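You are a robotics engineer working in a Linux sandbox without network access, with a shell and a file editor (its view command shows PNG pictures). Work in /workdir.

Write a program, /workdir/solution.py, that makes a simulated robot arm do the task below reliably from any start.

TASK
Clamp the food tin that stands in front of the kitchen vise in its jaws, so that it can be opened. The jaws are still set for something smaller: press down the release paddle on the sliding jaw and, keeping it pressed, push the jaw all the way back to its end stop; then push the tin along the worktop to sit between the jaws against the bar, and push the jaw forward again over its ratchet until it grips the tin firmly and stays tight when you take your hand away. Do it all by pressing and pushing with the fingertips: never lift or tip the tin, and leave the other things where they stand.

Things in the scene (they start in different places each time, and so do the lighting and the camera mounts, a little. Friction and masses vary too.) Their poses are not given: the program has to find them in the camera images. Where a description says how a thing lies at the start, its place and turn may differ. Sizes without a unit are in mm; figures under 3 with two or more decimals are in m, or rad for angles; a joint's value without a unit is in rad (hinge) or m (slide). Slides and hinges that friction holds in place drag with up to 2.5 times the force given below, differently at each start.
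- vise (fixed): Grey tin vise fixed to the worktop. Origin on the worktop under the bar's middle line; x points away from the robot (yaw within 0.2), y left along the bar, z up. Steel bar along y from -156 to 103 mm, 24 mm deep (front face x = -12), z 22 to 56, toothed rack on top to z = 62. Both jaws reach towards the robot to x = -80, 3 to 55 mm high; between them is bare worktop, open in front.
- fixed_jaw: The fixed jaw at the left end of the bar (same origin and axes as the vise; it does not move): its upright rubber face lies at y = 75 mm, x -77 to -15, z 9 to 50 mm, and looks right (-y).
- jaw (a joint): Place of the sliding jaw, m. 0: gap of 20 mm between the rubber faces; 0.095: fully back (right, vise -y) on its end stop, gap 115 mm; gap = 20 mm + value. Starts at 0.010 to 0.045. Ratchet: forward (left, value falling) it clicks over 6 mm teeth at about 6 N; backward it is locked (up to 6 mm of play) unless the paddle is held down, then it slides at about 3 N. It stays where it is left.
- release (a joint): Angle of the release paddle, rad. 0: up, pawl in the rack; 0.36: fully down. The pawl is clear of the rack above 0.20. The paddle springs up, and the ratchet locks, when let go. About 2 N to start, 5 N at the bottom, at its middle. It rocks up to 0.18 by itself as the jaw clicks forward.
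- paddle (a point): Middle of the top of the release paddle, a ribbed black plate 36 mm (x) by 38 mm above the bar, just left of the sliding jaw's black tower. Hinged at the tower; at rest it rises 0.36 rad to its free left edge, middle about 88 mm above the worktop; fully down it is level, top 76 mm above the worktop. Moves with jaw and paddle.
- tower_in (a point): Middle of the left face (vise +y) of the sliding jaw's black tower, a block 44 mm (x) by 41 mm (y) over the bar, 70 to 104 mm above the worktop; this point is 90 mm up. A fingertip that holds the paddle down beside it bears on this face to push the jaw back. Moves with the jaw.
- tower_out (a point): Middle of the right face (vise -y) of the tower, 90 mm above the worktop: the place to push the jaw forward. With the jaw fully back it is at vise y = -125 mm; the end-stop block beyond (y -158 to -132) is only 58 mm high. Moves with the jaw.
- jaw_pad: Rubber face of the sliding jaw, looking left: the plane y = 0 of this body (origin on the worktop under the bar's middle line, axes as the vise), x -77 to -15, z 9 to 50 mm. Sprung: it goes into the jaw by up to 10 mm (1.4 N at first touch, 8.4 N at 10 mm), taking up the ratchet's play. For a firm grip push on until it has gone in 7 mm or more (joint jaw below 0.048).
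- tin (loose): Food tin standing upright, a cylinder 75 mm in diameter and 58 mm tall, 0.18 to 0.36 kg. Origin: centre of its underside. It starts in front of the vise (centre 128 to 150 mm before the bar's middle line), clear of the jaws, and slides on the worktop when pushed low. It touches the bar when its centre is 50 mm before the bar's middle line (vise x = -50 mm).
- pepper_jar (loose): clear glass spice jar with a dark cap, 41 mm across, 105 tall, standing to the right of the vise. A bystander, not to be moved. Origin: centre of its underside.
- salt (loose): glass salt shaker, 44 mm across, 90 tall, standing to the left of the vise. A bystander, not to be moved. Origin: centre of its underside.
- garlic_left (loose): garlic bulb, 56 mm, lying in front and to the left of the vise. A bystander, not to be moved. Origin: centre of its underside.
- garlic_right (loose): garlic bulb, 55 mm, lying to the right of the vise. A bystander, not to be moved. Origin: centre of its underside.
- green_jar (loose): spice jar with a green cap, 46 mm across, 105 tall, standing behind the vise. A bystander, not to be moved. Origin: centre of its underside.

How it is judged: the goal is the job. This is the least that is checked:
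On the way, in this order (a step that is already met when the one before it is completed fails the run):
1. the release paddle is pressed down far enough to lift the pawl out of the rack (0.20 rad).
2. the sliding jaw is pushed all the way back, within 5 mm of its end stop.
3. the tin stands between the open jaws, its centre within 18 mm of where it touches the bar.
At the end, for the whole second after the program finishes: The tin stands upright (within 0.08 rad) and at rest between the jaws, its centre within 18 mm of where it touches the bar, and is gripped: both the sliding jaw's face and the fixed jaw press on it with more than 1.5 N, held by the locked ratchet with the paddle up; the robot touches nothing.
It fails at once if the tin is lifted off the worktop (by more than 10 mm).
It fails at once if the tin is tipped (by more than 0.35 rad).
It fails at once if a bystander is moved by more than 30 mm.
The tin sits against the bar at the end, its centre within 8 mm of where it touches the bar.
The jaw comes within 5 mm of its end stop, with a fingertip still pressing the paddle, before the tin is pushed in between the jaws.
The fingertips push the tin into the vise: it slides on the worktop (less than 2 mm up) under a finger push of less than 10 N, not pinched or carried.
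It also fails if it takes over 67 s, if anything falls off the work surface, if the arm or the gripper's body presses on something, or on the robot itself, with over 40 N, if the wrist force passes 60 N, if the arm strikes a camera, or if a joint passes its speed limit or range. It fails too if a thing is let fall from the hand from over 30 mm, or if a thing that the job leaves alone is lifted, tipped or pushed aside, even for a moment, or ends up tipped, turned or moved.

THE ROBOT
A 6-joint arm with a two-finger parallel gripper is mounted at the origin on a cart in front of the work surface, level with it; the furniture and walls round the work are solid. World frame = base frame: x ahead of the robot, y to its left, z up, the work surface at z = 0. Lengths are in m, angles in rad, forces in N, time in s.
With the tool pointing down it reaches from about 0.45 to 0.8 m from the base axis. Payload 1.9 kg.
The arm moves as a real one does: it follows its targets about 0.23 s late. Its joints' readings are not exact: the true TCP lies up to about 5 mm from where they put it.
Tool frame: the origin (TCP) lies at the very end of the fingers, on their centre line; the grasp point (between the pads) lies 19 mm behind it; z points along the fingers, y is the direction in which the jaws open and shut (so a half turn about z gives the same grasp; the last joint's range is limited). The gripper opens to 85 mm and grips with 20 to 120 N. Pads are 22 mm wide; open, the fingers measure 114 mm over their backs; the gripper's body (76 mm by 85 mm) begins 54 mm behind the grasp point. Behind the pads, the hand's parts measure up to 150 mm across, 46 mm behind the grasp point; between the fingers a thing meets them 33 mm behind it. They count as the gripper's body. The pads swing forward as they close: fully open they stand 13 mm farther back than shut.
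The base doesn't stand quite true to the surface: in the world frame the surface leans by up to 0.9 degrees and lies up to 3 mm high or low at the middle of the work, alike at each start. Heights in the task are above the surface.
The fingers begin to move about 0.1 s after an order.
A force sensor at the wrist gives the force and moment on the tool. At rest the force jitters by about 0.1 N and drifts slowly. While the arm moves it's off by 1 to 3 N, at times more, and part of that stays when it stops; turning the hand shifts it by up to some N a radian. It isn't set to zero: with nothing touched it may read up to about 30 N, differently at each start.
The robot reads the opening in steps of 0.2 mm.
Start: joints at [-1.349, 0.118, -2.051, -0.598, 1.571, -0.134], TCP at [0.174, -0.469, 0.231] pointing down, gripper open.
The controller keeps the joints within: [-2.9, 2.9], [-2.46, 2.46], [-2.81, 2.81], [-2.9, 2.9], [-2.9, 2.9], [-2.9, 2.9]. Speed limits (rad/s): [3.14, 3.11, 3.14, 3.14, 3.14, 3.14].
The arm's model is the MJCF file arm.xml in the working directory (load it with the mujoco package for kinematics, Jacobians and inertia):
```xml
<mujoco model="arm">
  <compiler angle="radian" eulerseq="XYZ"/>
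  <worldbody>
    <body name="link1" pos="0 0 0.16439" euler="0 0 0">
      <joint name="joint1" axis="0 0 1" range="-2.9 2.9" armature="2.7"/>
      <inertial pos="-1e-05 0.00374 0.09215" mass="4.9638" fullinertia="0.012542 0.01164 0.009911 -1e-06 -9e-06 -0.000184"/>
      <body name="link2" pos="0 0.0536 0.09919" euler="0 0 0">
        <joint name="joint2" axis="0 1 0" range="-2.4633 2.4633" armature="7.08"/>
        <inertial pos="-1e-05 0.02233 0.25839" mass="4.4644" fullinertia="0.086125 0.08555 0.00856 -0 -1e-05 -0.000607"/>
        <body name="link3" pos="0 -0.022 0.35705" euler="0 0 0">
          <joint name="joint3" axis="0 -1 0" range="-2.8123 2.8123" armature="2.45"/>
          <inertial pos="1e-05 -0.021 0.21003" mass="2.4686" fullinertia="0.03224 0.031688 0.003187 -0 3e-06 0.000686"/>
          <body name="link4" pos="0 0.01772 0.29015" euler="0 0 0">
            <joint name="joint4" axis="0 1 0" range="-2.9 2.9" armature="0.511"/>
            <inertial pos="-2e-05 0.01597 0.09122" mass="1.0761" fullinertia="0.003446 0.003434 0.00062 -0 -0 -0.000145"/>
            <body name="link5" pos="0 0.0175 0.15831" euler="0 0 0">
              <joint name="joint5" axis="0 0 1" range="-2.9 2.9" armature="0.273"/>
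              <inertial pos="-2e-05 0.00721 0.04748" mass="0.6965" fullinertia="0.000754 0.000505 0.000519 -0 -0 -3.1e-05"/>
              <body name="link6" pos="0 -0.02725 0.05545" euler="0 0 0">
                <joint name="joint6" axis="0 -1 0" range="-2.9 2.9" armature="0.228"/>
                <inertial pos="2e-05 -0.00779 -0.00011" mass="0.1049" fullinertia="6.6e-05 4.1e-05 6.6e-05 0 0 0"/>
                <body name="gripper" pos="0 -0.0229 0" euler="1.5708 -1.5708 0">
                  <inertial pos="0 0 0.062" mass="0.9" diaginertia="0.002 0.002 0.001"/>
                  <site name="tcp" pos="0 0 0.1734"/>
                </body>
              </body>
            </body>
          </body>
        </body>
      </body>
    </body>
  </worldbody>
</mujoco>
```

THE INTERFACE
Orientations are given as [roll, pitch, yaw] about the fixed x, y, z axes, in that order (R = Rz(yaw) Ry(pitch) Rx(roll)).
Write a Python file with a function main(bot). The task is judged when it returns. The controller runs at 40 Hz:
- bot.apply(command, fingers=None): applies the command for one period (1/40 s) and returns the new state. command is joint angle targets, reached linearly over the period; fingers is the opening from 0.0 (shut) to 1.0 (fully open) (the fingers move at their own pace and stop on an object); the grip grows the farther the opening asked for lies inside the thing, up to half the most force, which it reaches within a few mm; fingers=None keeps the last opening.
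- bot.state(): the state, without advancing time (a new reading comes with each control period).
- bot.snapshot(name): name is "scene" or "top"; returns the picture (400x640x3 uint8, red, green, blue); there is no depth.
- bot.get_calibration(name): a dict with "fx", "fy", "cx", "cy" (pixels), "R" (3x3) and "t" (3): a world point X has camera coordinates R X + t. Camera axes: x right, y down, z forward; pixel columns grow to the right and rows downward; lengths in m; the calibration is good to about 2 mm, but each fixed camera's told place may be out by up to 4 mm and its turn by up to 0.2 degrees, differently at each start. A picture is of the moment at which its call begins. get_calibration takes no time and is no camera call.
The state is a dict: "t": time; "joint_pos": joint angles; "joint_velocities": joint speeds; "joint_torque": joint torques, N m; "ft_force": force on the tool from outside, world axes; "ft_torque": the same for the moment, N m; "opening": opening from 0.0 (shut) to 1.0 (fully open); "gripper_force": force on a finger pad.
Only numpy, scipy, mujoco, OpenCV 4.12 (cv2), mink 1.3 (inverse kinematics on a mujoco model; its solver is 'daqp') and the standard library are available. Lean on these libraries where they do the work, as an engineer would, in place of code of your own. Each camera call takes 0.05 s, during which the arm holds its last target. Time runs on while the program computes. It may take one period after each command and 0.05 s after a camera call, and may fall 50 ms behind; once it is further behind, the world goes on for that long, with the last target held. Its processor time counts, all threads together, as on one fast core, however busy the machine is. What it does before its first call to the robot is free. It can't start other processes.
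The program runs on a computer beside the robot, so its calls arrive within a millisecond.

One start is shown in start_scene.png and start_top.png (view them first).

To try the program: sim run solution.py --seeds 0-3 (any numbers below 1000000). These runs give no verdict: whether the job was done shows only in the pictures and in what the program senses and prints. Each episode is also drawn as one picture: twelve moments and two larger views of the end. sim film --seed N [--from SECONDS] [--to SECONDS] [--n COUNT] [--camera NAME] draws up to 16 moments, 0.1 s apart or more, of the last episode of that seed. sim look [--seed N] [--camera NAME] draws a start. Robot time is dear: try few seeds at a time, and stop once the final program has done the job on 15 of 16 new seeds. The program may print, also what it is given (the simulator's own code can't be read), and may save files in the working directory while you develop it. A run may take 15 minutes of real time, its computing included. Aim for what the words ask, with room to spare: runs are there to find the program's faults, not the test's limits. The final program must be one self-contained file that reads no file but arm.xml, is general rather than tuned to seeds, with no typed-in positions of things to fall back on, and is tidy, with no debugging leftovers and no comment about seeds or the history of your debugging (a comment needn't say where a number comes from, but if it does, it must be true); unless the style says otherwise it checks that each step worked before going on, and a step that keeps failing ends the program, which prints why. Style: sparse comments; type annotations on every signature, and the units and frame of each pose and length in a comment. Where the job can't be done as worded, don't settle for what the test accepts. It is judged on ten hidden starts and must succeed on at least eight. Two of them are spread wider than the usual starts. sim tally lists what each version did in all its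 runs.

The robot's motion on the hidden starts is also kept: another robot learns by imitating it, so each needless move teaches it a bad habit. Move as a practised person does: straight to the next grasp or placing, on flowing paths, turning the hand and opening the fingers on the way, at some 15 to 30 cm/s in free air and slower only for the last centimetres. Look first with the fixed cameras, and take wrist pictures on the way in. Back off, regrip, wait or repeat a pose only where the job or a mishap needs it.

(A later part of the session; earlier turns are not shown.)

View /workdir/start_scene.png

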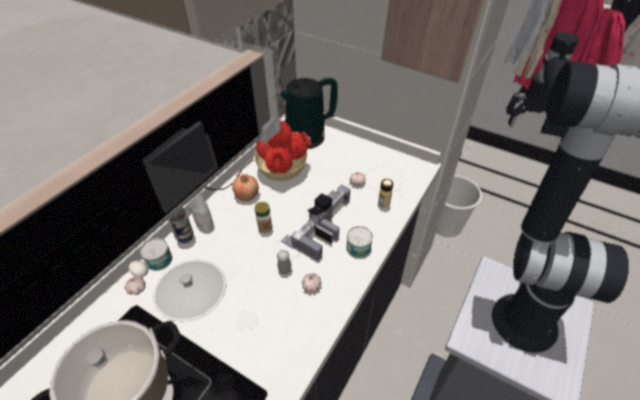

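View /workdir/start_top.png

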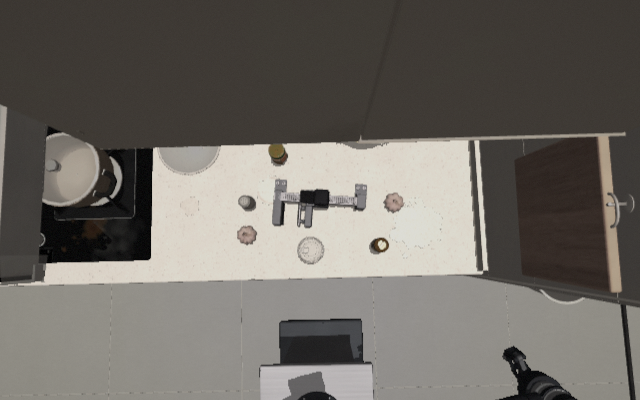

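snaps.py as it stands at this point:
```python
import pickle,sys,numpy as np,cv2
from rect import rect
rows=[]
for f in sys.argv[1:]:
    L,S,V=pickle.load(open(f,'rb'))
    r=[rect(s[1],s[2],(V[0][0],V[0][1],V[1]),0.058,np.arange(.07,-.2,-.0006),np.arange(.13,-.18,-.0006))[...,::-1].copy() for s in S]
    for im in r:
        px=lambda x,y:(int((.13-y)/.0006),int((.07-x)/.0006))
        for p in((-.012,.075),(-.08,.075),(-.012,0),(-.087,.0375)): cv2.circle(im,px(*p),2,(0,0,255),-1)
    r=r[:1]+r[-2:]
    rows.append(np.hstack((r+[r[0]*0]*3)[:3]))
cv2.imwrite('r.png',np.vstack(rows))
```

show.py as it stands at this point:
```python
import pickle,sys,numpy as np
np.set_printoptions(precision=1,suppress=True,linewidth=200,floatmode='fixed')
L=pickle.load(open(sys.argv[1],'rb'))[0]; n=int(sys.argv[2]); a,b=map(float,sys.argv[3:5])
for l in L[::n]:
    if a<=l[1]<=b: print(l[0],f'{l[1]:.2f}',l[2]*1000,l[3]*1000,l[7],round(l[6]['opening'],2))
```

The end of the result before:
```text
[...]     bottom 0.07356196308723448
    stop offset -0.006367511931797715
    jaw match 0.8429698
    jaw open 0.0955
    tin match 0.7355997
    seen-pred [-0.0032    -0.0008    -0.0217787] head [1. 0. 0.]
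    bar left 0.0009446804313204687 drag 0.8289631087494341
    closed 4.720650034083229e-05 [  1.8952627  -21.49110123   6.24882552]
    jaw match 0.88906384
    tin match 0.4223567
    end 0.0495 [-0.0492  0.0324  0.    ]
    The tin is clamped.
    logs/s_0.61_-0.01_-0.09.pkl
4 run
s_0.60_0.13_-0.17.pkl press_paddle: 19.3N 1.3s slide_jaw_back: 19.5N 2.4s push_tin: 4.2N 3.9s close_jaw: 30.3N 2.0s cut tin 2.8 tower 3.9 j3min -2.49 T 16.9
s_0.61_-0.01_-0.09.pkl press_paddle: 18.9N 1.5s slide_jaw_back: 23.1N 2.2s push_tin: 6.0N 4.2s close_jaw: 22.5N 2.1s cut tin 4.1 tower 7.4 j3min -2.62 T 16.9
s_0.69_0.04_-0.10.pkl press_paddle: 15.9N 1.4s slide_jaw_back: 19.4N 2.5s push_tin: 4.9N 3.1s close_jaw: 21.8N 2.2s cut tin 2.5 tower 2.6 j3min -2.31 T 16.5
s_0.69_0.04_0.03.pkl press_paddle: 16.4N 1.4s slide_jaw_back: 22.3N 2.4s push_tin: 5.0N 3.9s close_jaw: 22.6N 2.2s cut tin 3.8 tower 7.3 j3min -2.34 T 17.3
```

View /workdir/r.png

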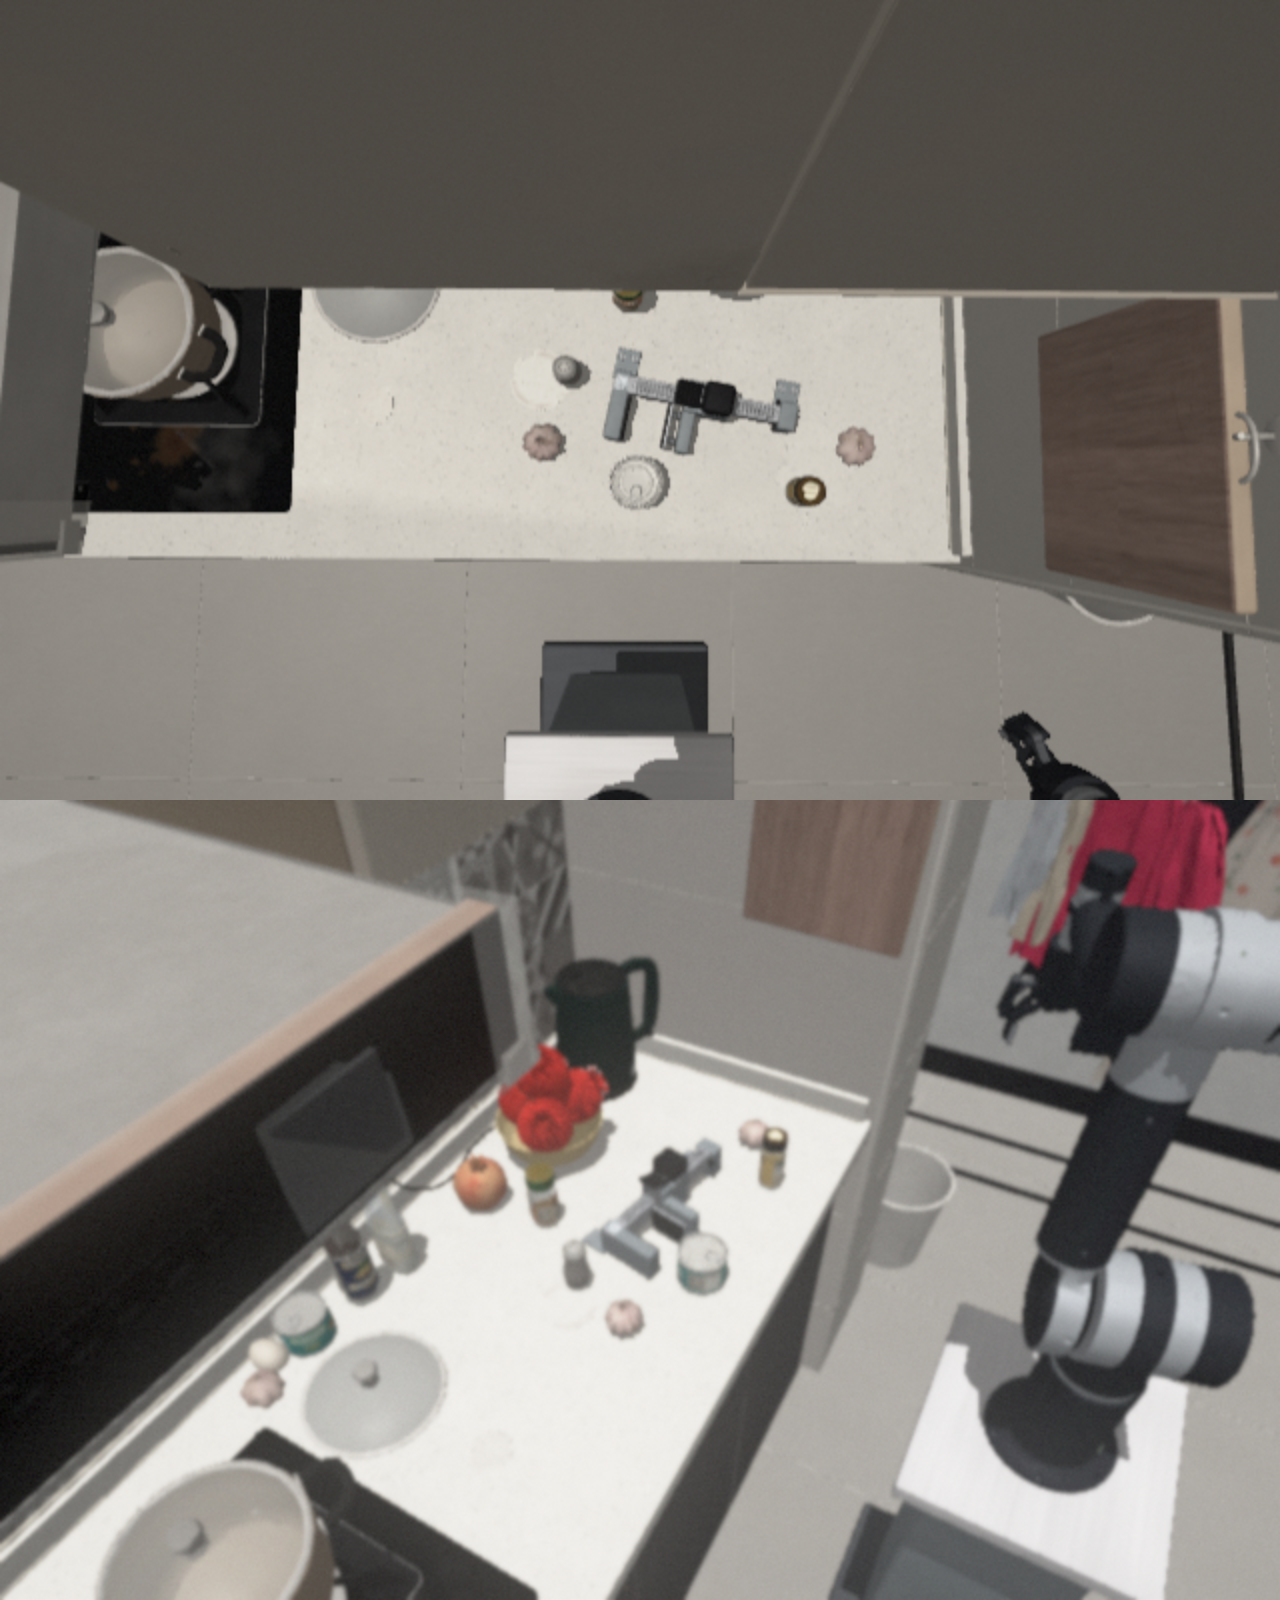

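```bash
cd /workdir; python - <<'E'
import pickle,glob,numpy as np
np.set_printoptions(precision=1,suppress=True,linewidth=250,floatmode='fixed')
import work as w
for f in sorted(glob.glob('logs/s_*')):
    L,S,V=pickle.load(open(f,'rb')); i=[k for k,l in enumerate(L) if l[0].startswith('close_jaw') and '*' not in l[0]]
    y=np.array([L[k][3][1] for k in range(i[-1]-36,i[-1]+6)])*1000; F=np.array([-L[k][7][1] for k in range(i[-1]-36,i[-1]+6)])
    print(f); print((y-y[35])[::2]); print(F[::2])
    class B:
        def snapshot(s,n): return S[-1][1]
        def get_calibration(s,n): return S[-1][2]
    v=w.TopView(B()); fr=w.Frame(V[0],V[1])
    a=np.linspace(-np.pi,np.pi,48,endpoint=False); sp=np.c_[np.cos(a),np.sin(a),0*a]
    st=np.arange(-.07,.0701,.002); C=w.grid(-.11+st,.02+st,.058).reshape(-1,3)
    lid,rim,out=(v.brightness(fr.to_world(C[:,None]+(.0375+o)*sp)) for o in(-.005,-.001,.004))
    for m in ((np.tanh((lid-rim)/25)+np.tanh((out-rim)/25)).mean(1)/2, (np.tanh((lid-rim)/25)+np.tanh((out-rim)/25).clip(0)).mean(1)/2):
        c=C[m.argmax()]; print(c*1000,round(m.max(),2),round(m[np.linalg.norm(C-c,axis=1)>.006].max(),2))
E
python snaps.py logs/s_*; sim film --seed 5 --from 6.5 --to 15 --n 12; ls pics
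```

View /workdir/r.png

```text
logs/s_0.60_0.13_-0.17.pkl
[-28.0 -25.3 -22.9 -20.5 -17.9 -15.5 -12.9 -10.6  -8.5  -6.7  -5.5  -4.5  -3.5  -2.6  -1.5  -0.9  -0.5  -0.0   0.0   0.1   0.1]
[ 9.5  3.5  8.8  5.3 10.3  9.3  9.4  9.0  7.1 11.8 12.8 13.5 14.4 11.0 10.6 16.0 16.5 19.2 20.7 21.5 21.0]
[-50.0  34.0  58.0] 0.5 0.34
[-50.0  34.0  58.0] 0.67 0.56
logs/s_0.61_-0.01_-0.09.pkl
[-22.4 -19.9 -17.3 -15.0 -12.4 -10.3  -8.6  -7.0  -6.0  -5.3  -4.6  -3.9  -3.3  -2.5  -1.5  -1.0  -0.7  -0.2   0.0   0.0   0.0]
[11.6  7.1 10.8 10.9  8.2 10.8  8.9 15.4 14.6 15.1 15.7 16.2 16.5 13.2 12.4 17.9 18.2 18.4 21.5 20.6 20.3]
[-50.0  34.0  58.0] 0.43 0.36
[-50.0  34.0  58.0] 0.61 0.56
logs/s_0.69_0.04_-0.10.pkl
[-20.2 -17.6 -15.2 -12.7 -10.6  -8.9  -7.2  -6.1  -5.5  -4.9  -4.2  -3.7  -3.1  -2.2  -1.3  -0.9  -0.6  -0.1   0.0  -0.0  -0.0]
[ 8.3 12.4 12.2 15.6 11.7 12.5 12.5 14.1 15.0 15.7 15.9 16.4 16.7 13.9 15.2 17.7 18.3 18.5 21.0 20.7 20.3]
[-50.0  34.0  58.0] 0.4 0.38
[-52.0  34.0  58.0] 0.62 0.61
logs/s_0.69_0.04_0.03.pkl
[-18.0 -15.6 -13.0 -10.8  -9.0  -7.2  -6.1  -5.4  -4.7  -4.0  -3.4  -2.7  -1.7  -1.0  -0.7  -0.4  -0.1  -0.0   0.1   0.1   0.1]
[ 9.8  9.0  3.9  8.3 10.2  9.9 11.8 12.8 13.4 13.5 14.0 11.2  9.9 14.8 15.4 15.8 18.3 19.4 21.1 20.5 20.6]
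[-50.0  32.0  58.0] 0.46 0.27
[-52.0  32.0  58.0] 0.62 0.47
picture: /workdir/pics/part_0_5.png
film_18_0.png
film_18_1.png
film_20_0.png
film_20_1.png
film_24_2.png
film_24_3.png
film_24_4.png
film_24_5.png
part_0_5.png
```

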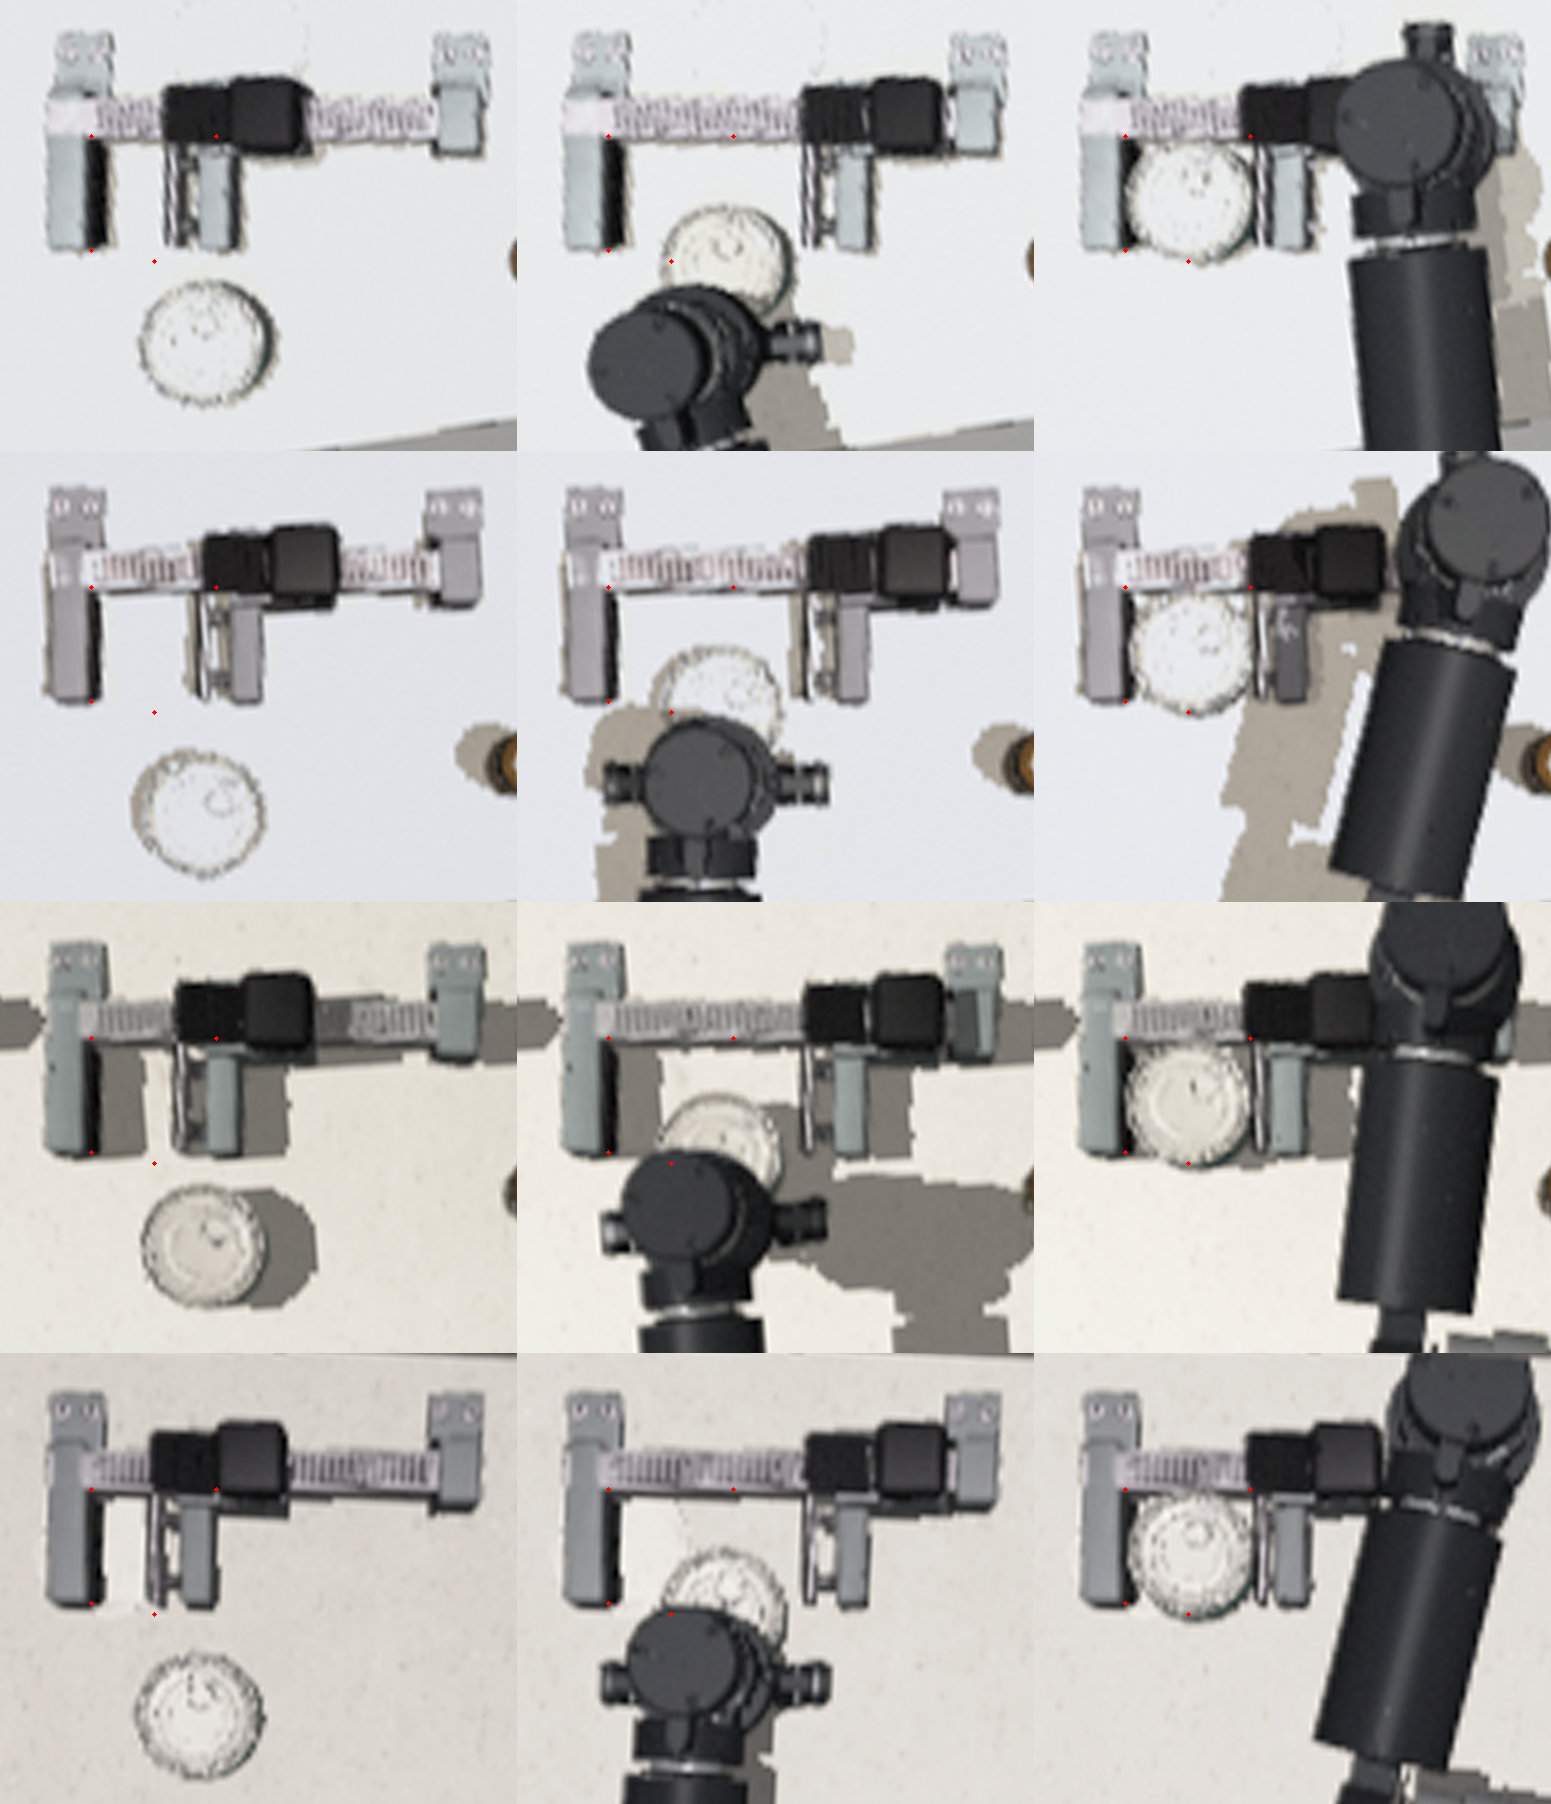

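View /workdir/pics/part_0_5.png

```bash
cd /workdir; python - <<'E'
import pickle,glob,numpy as np
import work as w
for f in sorted(glob.glob('logs/s_*')):
    L,S,V=pickle.load(open(f,'rb'))
    class B:
        def snapshot(s,n): return S[-1][1]
        def get_calibration(s,n): return S[-1][2]
    v=w.TopView(B()); fr=w.Frame(V[0],V[1])
    a=np.linspace(-np.pi,np.pi,48,endpoint=False); sp=np.c_[np.cos(a),np.sin(a),0*a]
    st=np.arange(-.07,.0701,.002); C=w.grid(-.11+st,.02+st,.058).reshape(-1,3)
    lid,rim,out=(v.brightness(fr.to_world(C[:,None]+(.0375+o)*sp)) for o in(-.005,-.001,.004))
    m=(np.tanh((lid-rim)/25)+np.tanh((out-rim)/25)).mean(1)/2
    c=C[m.argmax()]; k=abs(C[:,0]-c[0])>.005; print(c*1000,m.max(),m[k].max(),C[k][m[k].argmax()]*1000)
E
python show.py logs/s_0.61_-0.01_-0.09.pkl 2 6.3 12.6
```

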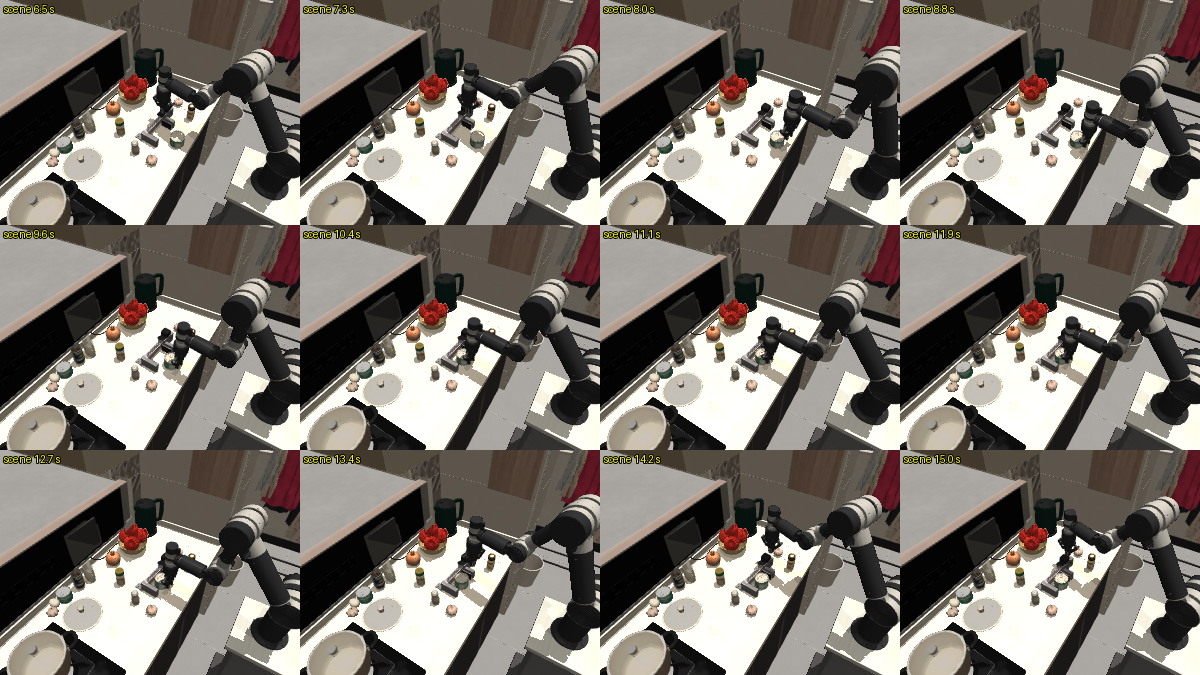

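```text
[-50.  34.  58.] 0.5007623 0.2081905 [-44.  42.  58.]
[-50.  34.  58.] 0.4334718 0.18444717 [-58. -50.  58.]
[-50.  34.  58.] 0.39665675 0.23162474 [-44. -20.  58.]
[-50.  32.  58.] 0.4553349 0.27231005 [-44.  42.  58.]
slide_jaw_back 6.30 [  0.3 -84.9  75.2] [ -0.6 -74.4  72.9] [-0.0  8.4  7.8] 0.03
slide_jaw_back 6.35 [  0.3 -85.9  75.2] [ -0.6 -75.3  72.9] [0.2 8.7 8.0] 0.03
slide_jaw_back 6.40 [  0.3 -86.9  75.2] [ -0.6 -76.2  73.0] [-0.6  9.2  8.3] 0.03
slide_jaw_back 6.45 [  0.3 -87.9  75.2] [ -0.6 -77.1  73.1] [-0.7  9.2  8.6] 0.03
slide_jaw_back 6.50 [  0.3 -88.9  75.2] [ -0.5 -78.0  73.2] [-0.5  9.7  9.1] 0.03
slide_jaw_back 6.55 [  0.3 -89.9  75.2] [ -0.4 -78.9  73.3] [-1.1  9.8  9.6] 0.03
slide_jaw_back 6.60 [  0.3 -90.9  75.3] [ -0.4 -79.4  73.3] [-2.6 14.7 10.7] 0.03
push_tin* 6.65 [ -0.4 -78.8  74.6] [ -0.3 -79.4  73.3] [-5.0 17.7 14.0] 0.03
push_tin* 6.70 [ -0.4 -78.0  76.6] [ -0.3 -79.4  73.3] [-5.6 15.8 14.2] 0.03
push_tin* 6.75 [ -0.4 -76.6  80.3] [ -0.3 -79.4  73.3] [-4.8 13.7 13.1] 0.03
push_tin* 6.80 [ -0.8 -75.0  85.8] [ -0.4 -79.2  73.3] [-1.5  5.3  7.1] 0.03
push_tin* 6.85 [ -2.0 -73.1  92.9] [ -0.7 -79.3  73.8] [5.1 1.5 0.8] 0.03
push_tin* 6.90 [ -5.1 -70.9 101.2] [ -1.3 -79.2  75.2] [ 1.7 -2.2  1.1] 0.03
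push_tin* 6.95 [-11.5 -68.1 109.5] [ -2.1 -78.5  78.4] [ 0.5 -1.7 -0.6] 0.03
push_tin* 7.00 [-21.4 -64.4 116.5] [ -2.8 -76.9  83.8] [ 0.8  0.1 -1.2] 0.03
push_tin* 7.05 [-33.7 -60.0 121.4] [ -4.5 -74.8  90.6] [ 0.8  0.0 -0.6] 0.03
push_tin* 7.10 [-46.6 -55.5 124.4] [ -8.0 -72.3  97.9] [ 0.5 -0.1 -0.4] 0.03
push_tin* 7.15 [-59.7 -50.9 126.1] [-13.9 -69.4 104.8] [-0.1  0.2  0.2] 0.03
push_tin* 7.20 [-72.9 -46.3 127.1] [-21.9 -65.9 110.8] [-0.2  0.7  0.8] 0.03
push_tin* 7.25 [-86.1 -41.7 127.5] [-32.4 -61.9 114.9] [ 0.4 -0.5  0.7] 0.03
push_tin* 7.30 [-99.3 -37.0 127.4] [-43.7 -57.7 118.1] [-0.2 -0.1  0.3] 0.06
push_tin* 7.35 [-112.5  -32.4  126.8] [-55.3 -53.4 120.9] [-0.2  0.3  0.4] 0.14
push_tin* 7.40 [-125.7  -27.8  125.8] [-67.3 -48.9 122.8] [-0.1 -1.4  0.7] 0.23
push_tin* 7.45 [-138.9  -23.2  124.3] [-79.8 -44.4 123.9] [-0.7 -0.7 -0.0] 0.28
push_tin* 7.50 [-151.9  -18.7  122.2] [-92.5 -39.8 124.4] [ 0.2 -0.2  0.1] 0.28
push_tin* 7.55 [-164.9  -14.2  119.4] [-105.4  -35.2  124.2] [-2.6 -0.5  0.3] 0.28
push_tin* 7.60 [-177.7   -9.8  115.8] [-118.3  -30.7  123.5] [-1.7 -0.5 -0.5] 0.28
push_tin* 7.65 [-190.0   -5.6  110.7] [-131.2  -26.1  122.2] [-1.9 -0.5 -0.1] 0.28
push_tin* 7.70 [-201.3   -1.8  103.5] [-144.1  -21.5  120.3] [-2.0 -1.3 -0.1] 0.28
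push_tin* 7.75 [-210.2    1.2   93.1] [-156.6  -17.1  117.5] [-2.6 -0.3 -0.5] 0.28
push_tin* 7.80 [-215.2    3.1   80.3] [-168.7  -12.8  113.6] [-2.7 -0.8  1.0] 0.28
push_tin* 7.85 [-217.0    3.9   67.0] [-179.6   -8.9  108.8] [-3.4 -1.9 -0.3] 0.28
push_tin* 7.90 [-217.0    4.2   55.4] [-188.7   -5.5  102.3] [-2.6 -0.8  0.6] 0.28
push_tin* 7.95 [-216.4    4.4   45.4] [-196.1   -2.8   93.5] [-3.4 -1.4  0.0] 0.28
push_tin* 8.00 [-215.6    4.4   37.1] [-201.9   -0.7   83.1] [-3.2 -1.4 -0.7] 0.28
push_tin* 8.05 [-214.8    4.4   30.4] [-206.3    0.7   72.2] [-2.6 -1.5 -0.8] 0.28
push_tin* 8.10 [-214.1    4.4   25.4] [-209.3    1.8   61.8] [-3.4 -2.1 -0.8] 0.28
push_tin* 8.15 [-213.6    4.4   22.0] [-211.2    2.4   52.3] [-3.2 -2.9 -0.8] 0.28
push_tin* 8.20 [-213.3    4.4   20.0] [-212.3    2.9   44.1] [-3.6 -2.3 -1.1] 0.28
push_tin 8.30 [-211.3    4.4   20.0] [-213.4    3.4   31.7] [0.1 0.3 0.6] 0.28
push_tin 8.35 [-209.3    4.4   20.0] [-213.8    3.6   27.7] [ 0.4 -0.1  0.0] 0.28
push_tin 8.40 [-207.3    4.4   20.0] [-214.3    3.7   24.7] [-0.1 -0.1 -0.3] 0.28
push_tin 8.45 [-205.3    4.4   20.0] [-214.6    3.9   22.7] [-0.5  0.1  0.4] 0.28
push_tin 8.50 [-203.3    4.4   20.0] [-213.5    4.0   21.7] [-0.3  0.1  0.5] 0.28
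push_tin 8.55 [-201.3    4.4   20.0] [-211.1    4.0   21.6] [0.2 0.3 0.1] 0.28
push_tin 8.60 [-199.3    4.4   20.0] [-207.9    4.0   22.2] [-0.1  0.4  0.4] 0.28
push_tin 8.65 [-197.3    4.4   20.0] [-205.1    4.0   22.5] [ 0.4 -0.1  0.5] 0.28
push_tin 8.70 [-195.3    4.4   20.0] [-203.2    4.1   22.0] [ 0.5 -0.4  0.1] 0.28
push_tin 8.75 [-193.3    4.4   20.0] [-201.6    4.2   21.4] [ 0.4 -0.4  0.1] 0.28
push_tin 8.80 [-191.3    4.4   20.0] [-200.0    4.2   20.8] [ 0.2 -0.1  0.2] 0.28
push_tin 8.85 [-189.3    4.4   20.0] [-198.3    4.2   20.2] [ 0.1 -0.7  0.3] 0.28
push_tin 8.90 [-187.3    4.4   20.0] [-196.6    4.2   19.6] [ 0.1 -0.4  0.3] 0.28
push_tin 8.95 [-185.3    4.4   20.0] [-194.9    4.3   19.0] [-0.3 -0.1  0.3] 0.28
push_tin 9.00 [-183.3    4.4   20.0] [-193.1    4.3   18.7] [-0.3 -0.4  0.4] 0.28
push_tin 9.05 [-179.8    4.4   20.0] [-191.2    4.3   18.8] [-0.8 -0.3  0.6] 0.28
push_tin 9.10 [-176.3    4.4   20.0] [-189.0    4.3   18.9] [-1.1 -0.5 -0.1] 0.28
push_tin 9.15 [-172.8    4.4   20.0] [-186.6    4.3   19.0] [-0.7 -0.5  0.1] 0.28
push_tin 9.20 [-169.3    4.4   20.0] [-183.9    4.3   19.2] [-0.5 -0.6 -0.4] 0.28
push_tin 9.25 [-165.8    4.4   20.0] [-180.8    4.3   19.4] [-0.6 -0.4 -0.2] 0.28
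push_tin 9.30 [-162.3    4.4   20.0] [-177.6    4.3   19.5] [-0.6 -0.6 -0.1] 0.28
push_tin 9.35 [-158.8    4.4   20.0] [-174.2    4.3   19.6] [-0.1 -0.0 -0.0] 0.28
push_tin 9.40 [-155.3    4.4   20.0] [-170.8    4.3   19.7] [-0.3 -0.2 -0.7] 0.28
push_tin 9.45 [-151.8    4.4   20.0] [-167.4    4.4   19.8] [-0.8 -0.3 -0.5] 0.28
push_tin 9.50 [-148.3    4.4   20.0] [-163.9    4.4   19.8] [-0.5 -0.8 -0.5] 0.28
push_tin 9.55 [-144.8    4.4   20.0] [-160.5    4.4   19.8] [-0.6 -0.3 -0.5] 0.28
push_tin 9.60 [-141.3    4.4   20.0] [-157.0    4.4   19.8] [-0.2 -0.8  0.1] 0.28
push_tin 9.65 [-137.8    4.4   20.0] [-153.6    4.4   19.9] [-0.1 -0.6  0.1] 0.28
push_tin 9.70 [-134.3    4.4   20.0] [-150.0    4.4   20.0] [-0.3 -0.2 -0.2] 0.28
push_tin 9.75 [-130.8    4.4   20.0] [-146.4    4.4   20.2] [-0.4 -0.7 -0.4] 0.28
push_tin 9.80 [-127.3    4.4   20.0] [-142.7    4.4   20.5] [-0.4 -0.8 -0.3] 0.28
push_tin 9.85 [-123.8    4.4   20.0] [-139.1    4.4   20.9] [-0.5 -0.6 -0.0] 0.28
push_tin 9.90 [-120.3    4.4   20.0] [-135.3    4.4   21.4] [-0.7  0.1 -0.2] 0.28
push_tin 9.95 [-116.8    4.4   20.0] [-131.6    4.4   21.8] [-0.7 -0.4 -0.2] 0.28
push_tin 10.00 [-113.3    4.4   20.0] [-128.1    4.4   21.8] [-0.8 -0.4  0.2] 0.28
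push_tin 10.10 [-109.9    4.4   20.0] [-121.5    4.4   21.3] [-0.8 -0.1  1.3] 0.28
push_tin 10.15 [-107.2    4.4   20.0] [-118.6    4.4   21.0] [-0.7 -0.3  1.2] 0.28
push_tin 10.20 [-105.1    4.4   20.0] [-116.2    4.4   20.7] [-0.9 -0.3  0.8] 0.28
push_tin 10.25 [-103.5    4.4   20.0] [-113.7    4.4   20.4] [-0.9 -0.8  0.9] 0.28
push_tin 10.30 [-102.3    4.4   20.0] [-111.3    4.4   20.3] [-0.9 -0.5  0.5] 0.28
push_tin 10.35 [-101.4    4.4   20.0] [-109.0    4.4   20.2] [-1.1 -0.1  1.3] 0.28
push_tin 10.40 [-100.7    4.4   20.0] [-106.9    4.4   20.2] [-1.0 -0.4  1.1] 0.28
push_tin 10.45 [-100.1    4.4   20.0] [-105.2    4.4   20.2] [-1.0 -0.1  1.1] 0.28
push_tin 10.50 [-99.7   4.4  20.0] [-103.9    4.4   20.1] [-0.8  0.1  1.3] 0.28
push_tin 10.55 [-99.4   4.4  20.0] [-102.7    4.4   20.1] [-0.9 -0.4  1.2] 0.28
push_tin 10.60 [-99.1   4.4  20.0] [-101.8    4.4   20.0] [-1.0 -0.4  1.1] 0.28
push_tin 10.65 [-98.9   4.4  20.0] [-101.1    4.4   20.0] [-1.1 -0.3  1.0] 0.28
push_tin 10.70 [-98.8   4.4  20.0] [-100.5    4.4   20.0] [-1.1 -0.8  1.3] 0.28
push_tin 10.75 [-98.6   4.4  20.0] [-100.1    4.5   20.0] [-0.8 -0.5  1.3] 0.28
push_tin 10.80 [-98.5   4.4  20.0] [-99.7   4.5  20.0] [-0.9 -0.5  1.2] 0.28
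push_tin 10.85 [-98.3   4.4  20.0] [-99.4   4.5  20.0] [-0.8 -0.4  1.4] 0.28
push_tin 10.90 [-98.2   4.4  20.0] [-99.2   4.5  20.0] [-1.2 -0.5  1.1] 0.28
push_tin 10.95 [-98.0   4.4  20.0] [-98.9   4.5  20.0] [-0.8 -0.4  1.4] 0.28
push_tin 11.00 [-97.9   4.4  20.0] [-98.7   4.5  20.0] [-0.9 -0.5  1.1] 0.28
push_tin 11.05 [-97.7   4.4  20.0] [-98.5   4.5  20.0] [-0.8 -0.5  1.4] 0.28
push_tin 11.10 [-97.6   4.4  20.0] [-98.4   4.5  20.0] [-0.9 -0.3  1.1] 0.28
push_tin 11.15 [-97.4   4.4  20.0] [-98.2   4.5  20.0] [-0.9 -0.5  0.9] 0.28
push_tin 11.20 [-97.3   4.4  20.0] [-98.0   4.5  20.0] [-0.8 -0.3  1.0] 0.28
push_tin 11.25 [-97.1   4.4  20.0] [-97.8   4.5  20.0] [-1.0 -0.4  1.2] 0.28
push_tin 11.30 [-97.0   4.4  20.0] [-97.7   4.5  20.0] [-1.0 -0.3  1.3] 0.28
push_tin 11.35 [-96.8   4.4  20.0] [-97.5   4.5  20.0] [-0.8 -0.4  1.2] 0.28
push_tin 11.40 [-96.7   4.4  20.0] [-97.4   4.5  20.0] [-0.7 -0.2  0.8] 0.28
push_tin 11.45 [-96.5   4.4  20.0] [-97.2   4.5  20.0] [-1.0 -0.3  1.1] 0.28
push_tin 11.50 [-96.4   4.4  20.0] [-97.1   4.5  20.0] [-1.0 -0.6  0.8] 0.28
push_tin 11.55 [-96.2   4.4  20.0] [-96.9   4.5  20.0] [-0.8 -0.6  0.9] 0.28
push_tin 11.60 [-96.1   4.4  20.0] [-96.8   4.5  20.0] [-1.2 -0.3  1.0] 0.28
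push_tin 11.65 [-95.9   4.4  20.0] [-96.6   4.5  20.0] [-0.4 -0.4  1.1] 0.28
push_tin 11.70 [-95.8   4.4  20.0] [-96.5   4.5  20.0] [-0.8 -0.3  1.1] 0.28
push_tin 11.75 [-95.6   4.4  20.0] [-96.3   4.5  20.0] [-1.2 -0.6  0.9] 0.28
push_tin 11.80 [-95.5   4.4  20.0] [-96.2   4.5  20.0] [-1.1 -0.7  1.0] 0.28
push_tin 11.85 [-95.3   4.4  20.0] [-96.0   4.5  20.0] [-1.0 -0.5  1.2] 0.28
push_tin 11.90 [-95.2   4.4  20.0] [-95.9   4.5  20.0] [-0.8 -0.7  0.9] 0.28
push_tin 11.95 [-95.0   4.4  20.0] [-95.7   4.5  20.0] [-1.0 -0.5  0.7] 0.28
push_tin 12.00 [-94.9   4.4  20.0] [-95.6   4.5  20.0] [-0.8 -0.5  0.8] 0.28
push_tin 12.05 [-94.7   4.4  20.0] [-95.4   4.5  20.0] [-0.9 -0.3  1.1] 0.28
push_tin 12.10 [-94.6   4.4  20.0] [-95.3   4.5  20.0] [-0.8 -0.4  1.0] 0.28
push_tin 12.15 [-94.4   4.4  20.0] [-95.1   4.5  20.0] [-0.9 -0.4  1.2] 0.28
push_tin 12.20 [-94.3   4.4  20.0] [-95.0   4.5  20.0] [-0.6 -0.5  0.9] 0.28
push_tin 12.25 [-94.1   4.4  20.0] [-94.8   4.5  20.0] [-0.7 -0.3  0.8] 0.28
push_tin 12.30 [-94.0   4.4  20.0] [-94.7   4.5  20.0] [-1.0 -0.2  0.7] 0.28
push_tin 12.35 [-93.8   4.4  20.0] [-94.5   4.5  20.0] [-1.0 -0.3  0.6] 0.28
push_tin 12.40 [-93.7   4.4  20.0] [-94.4   4.5  20.0] [-0.7 -0.5  1.0] 0.28
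push_tin 12.45 [-93.5   4.4  20.0] [-94.3   4.5  20.0] [-2.3 -0.7  1.7] 0.28
close_jaw* 12.50 [-97.7   4.5  20.0] [-94.2   4.5  19.9] [-4.0 -0.8  3.5] 0.28
close_jaw* 12.55 [-99.9   4.5  20.4] [-94.2   4.5  19.9] [-4.3 -0.9  3.5] 0.28
close_jaw* 12.60 [-103.2    4.5   22.4] [-94.2   4.5  19.9] [-2.4 -0.6  3.3] 0.28
```

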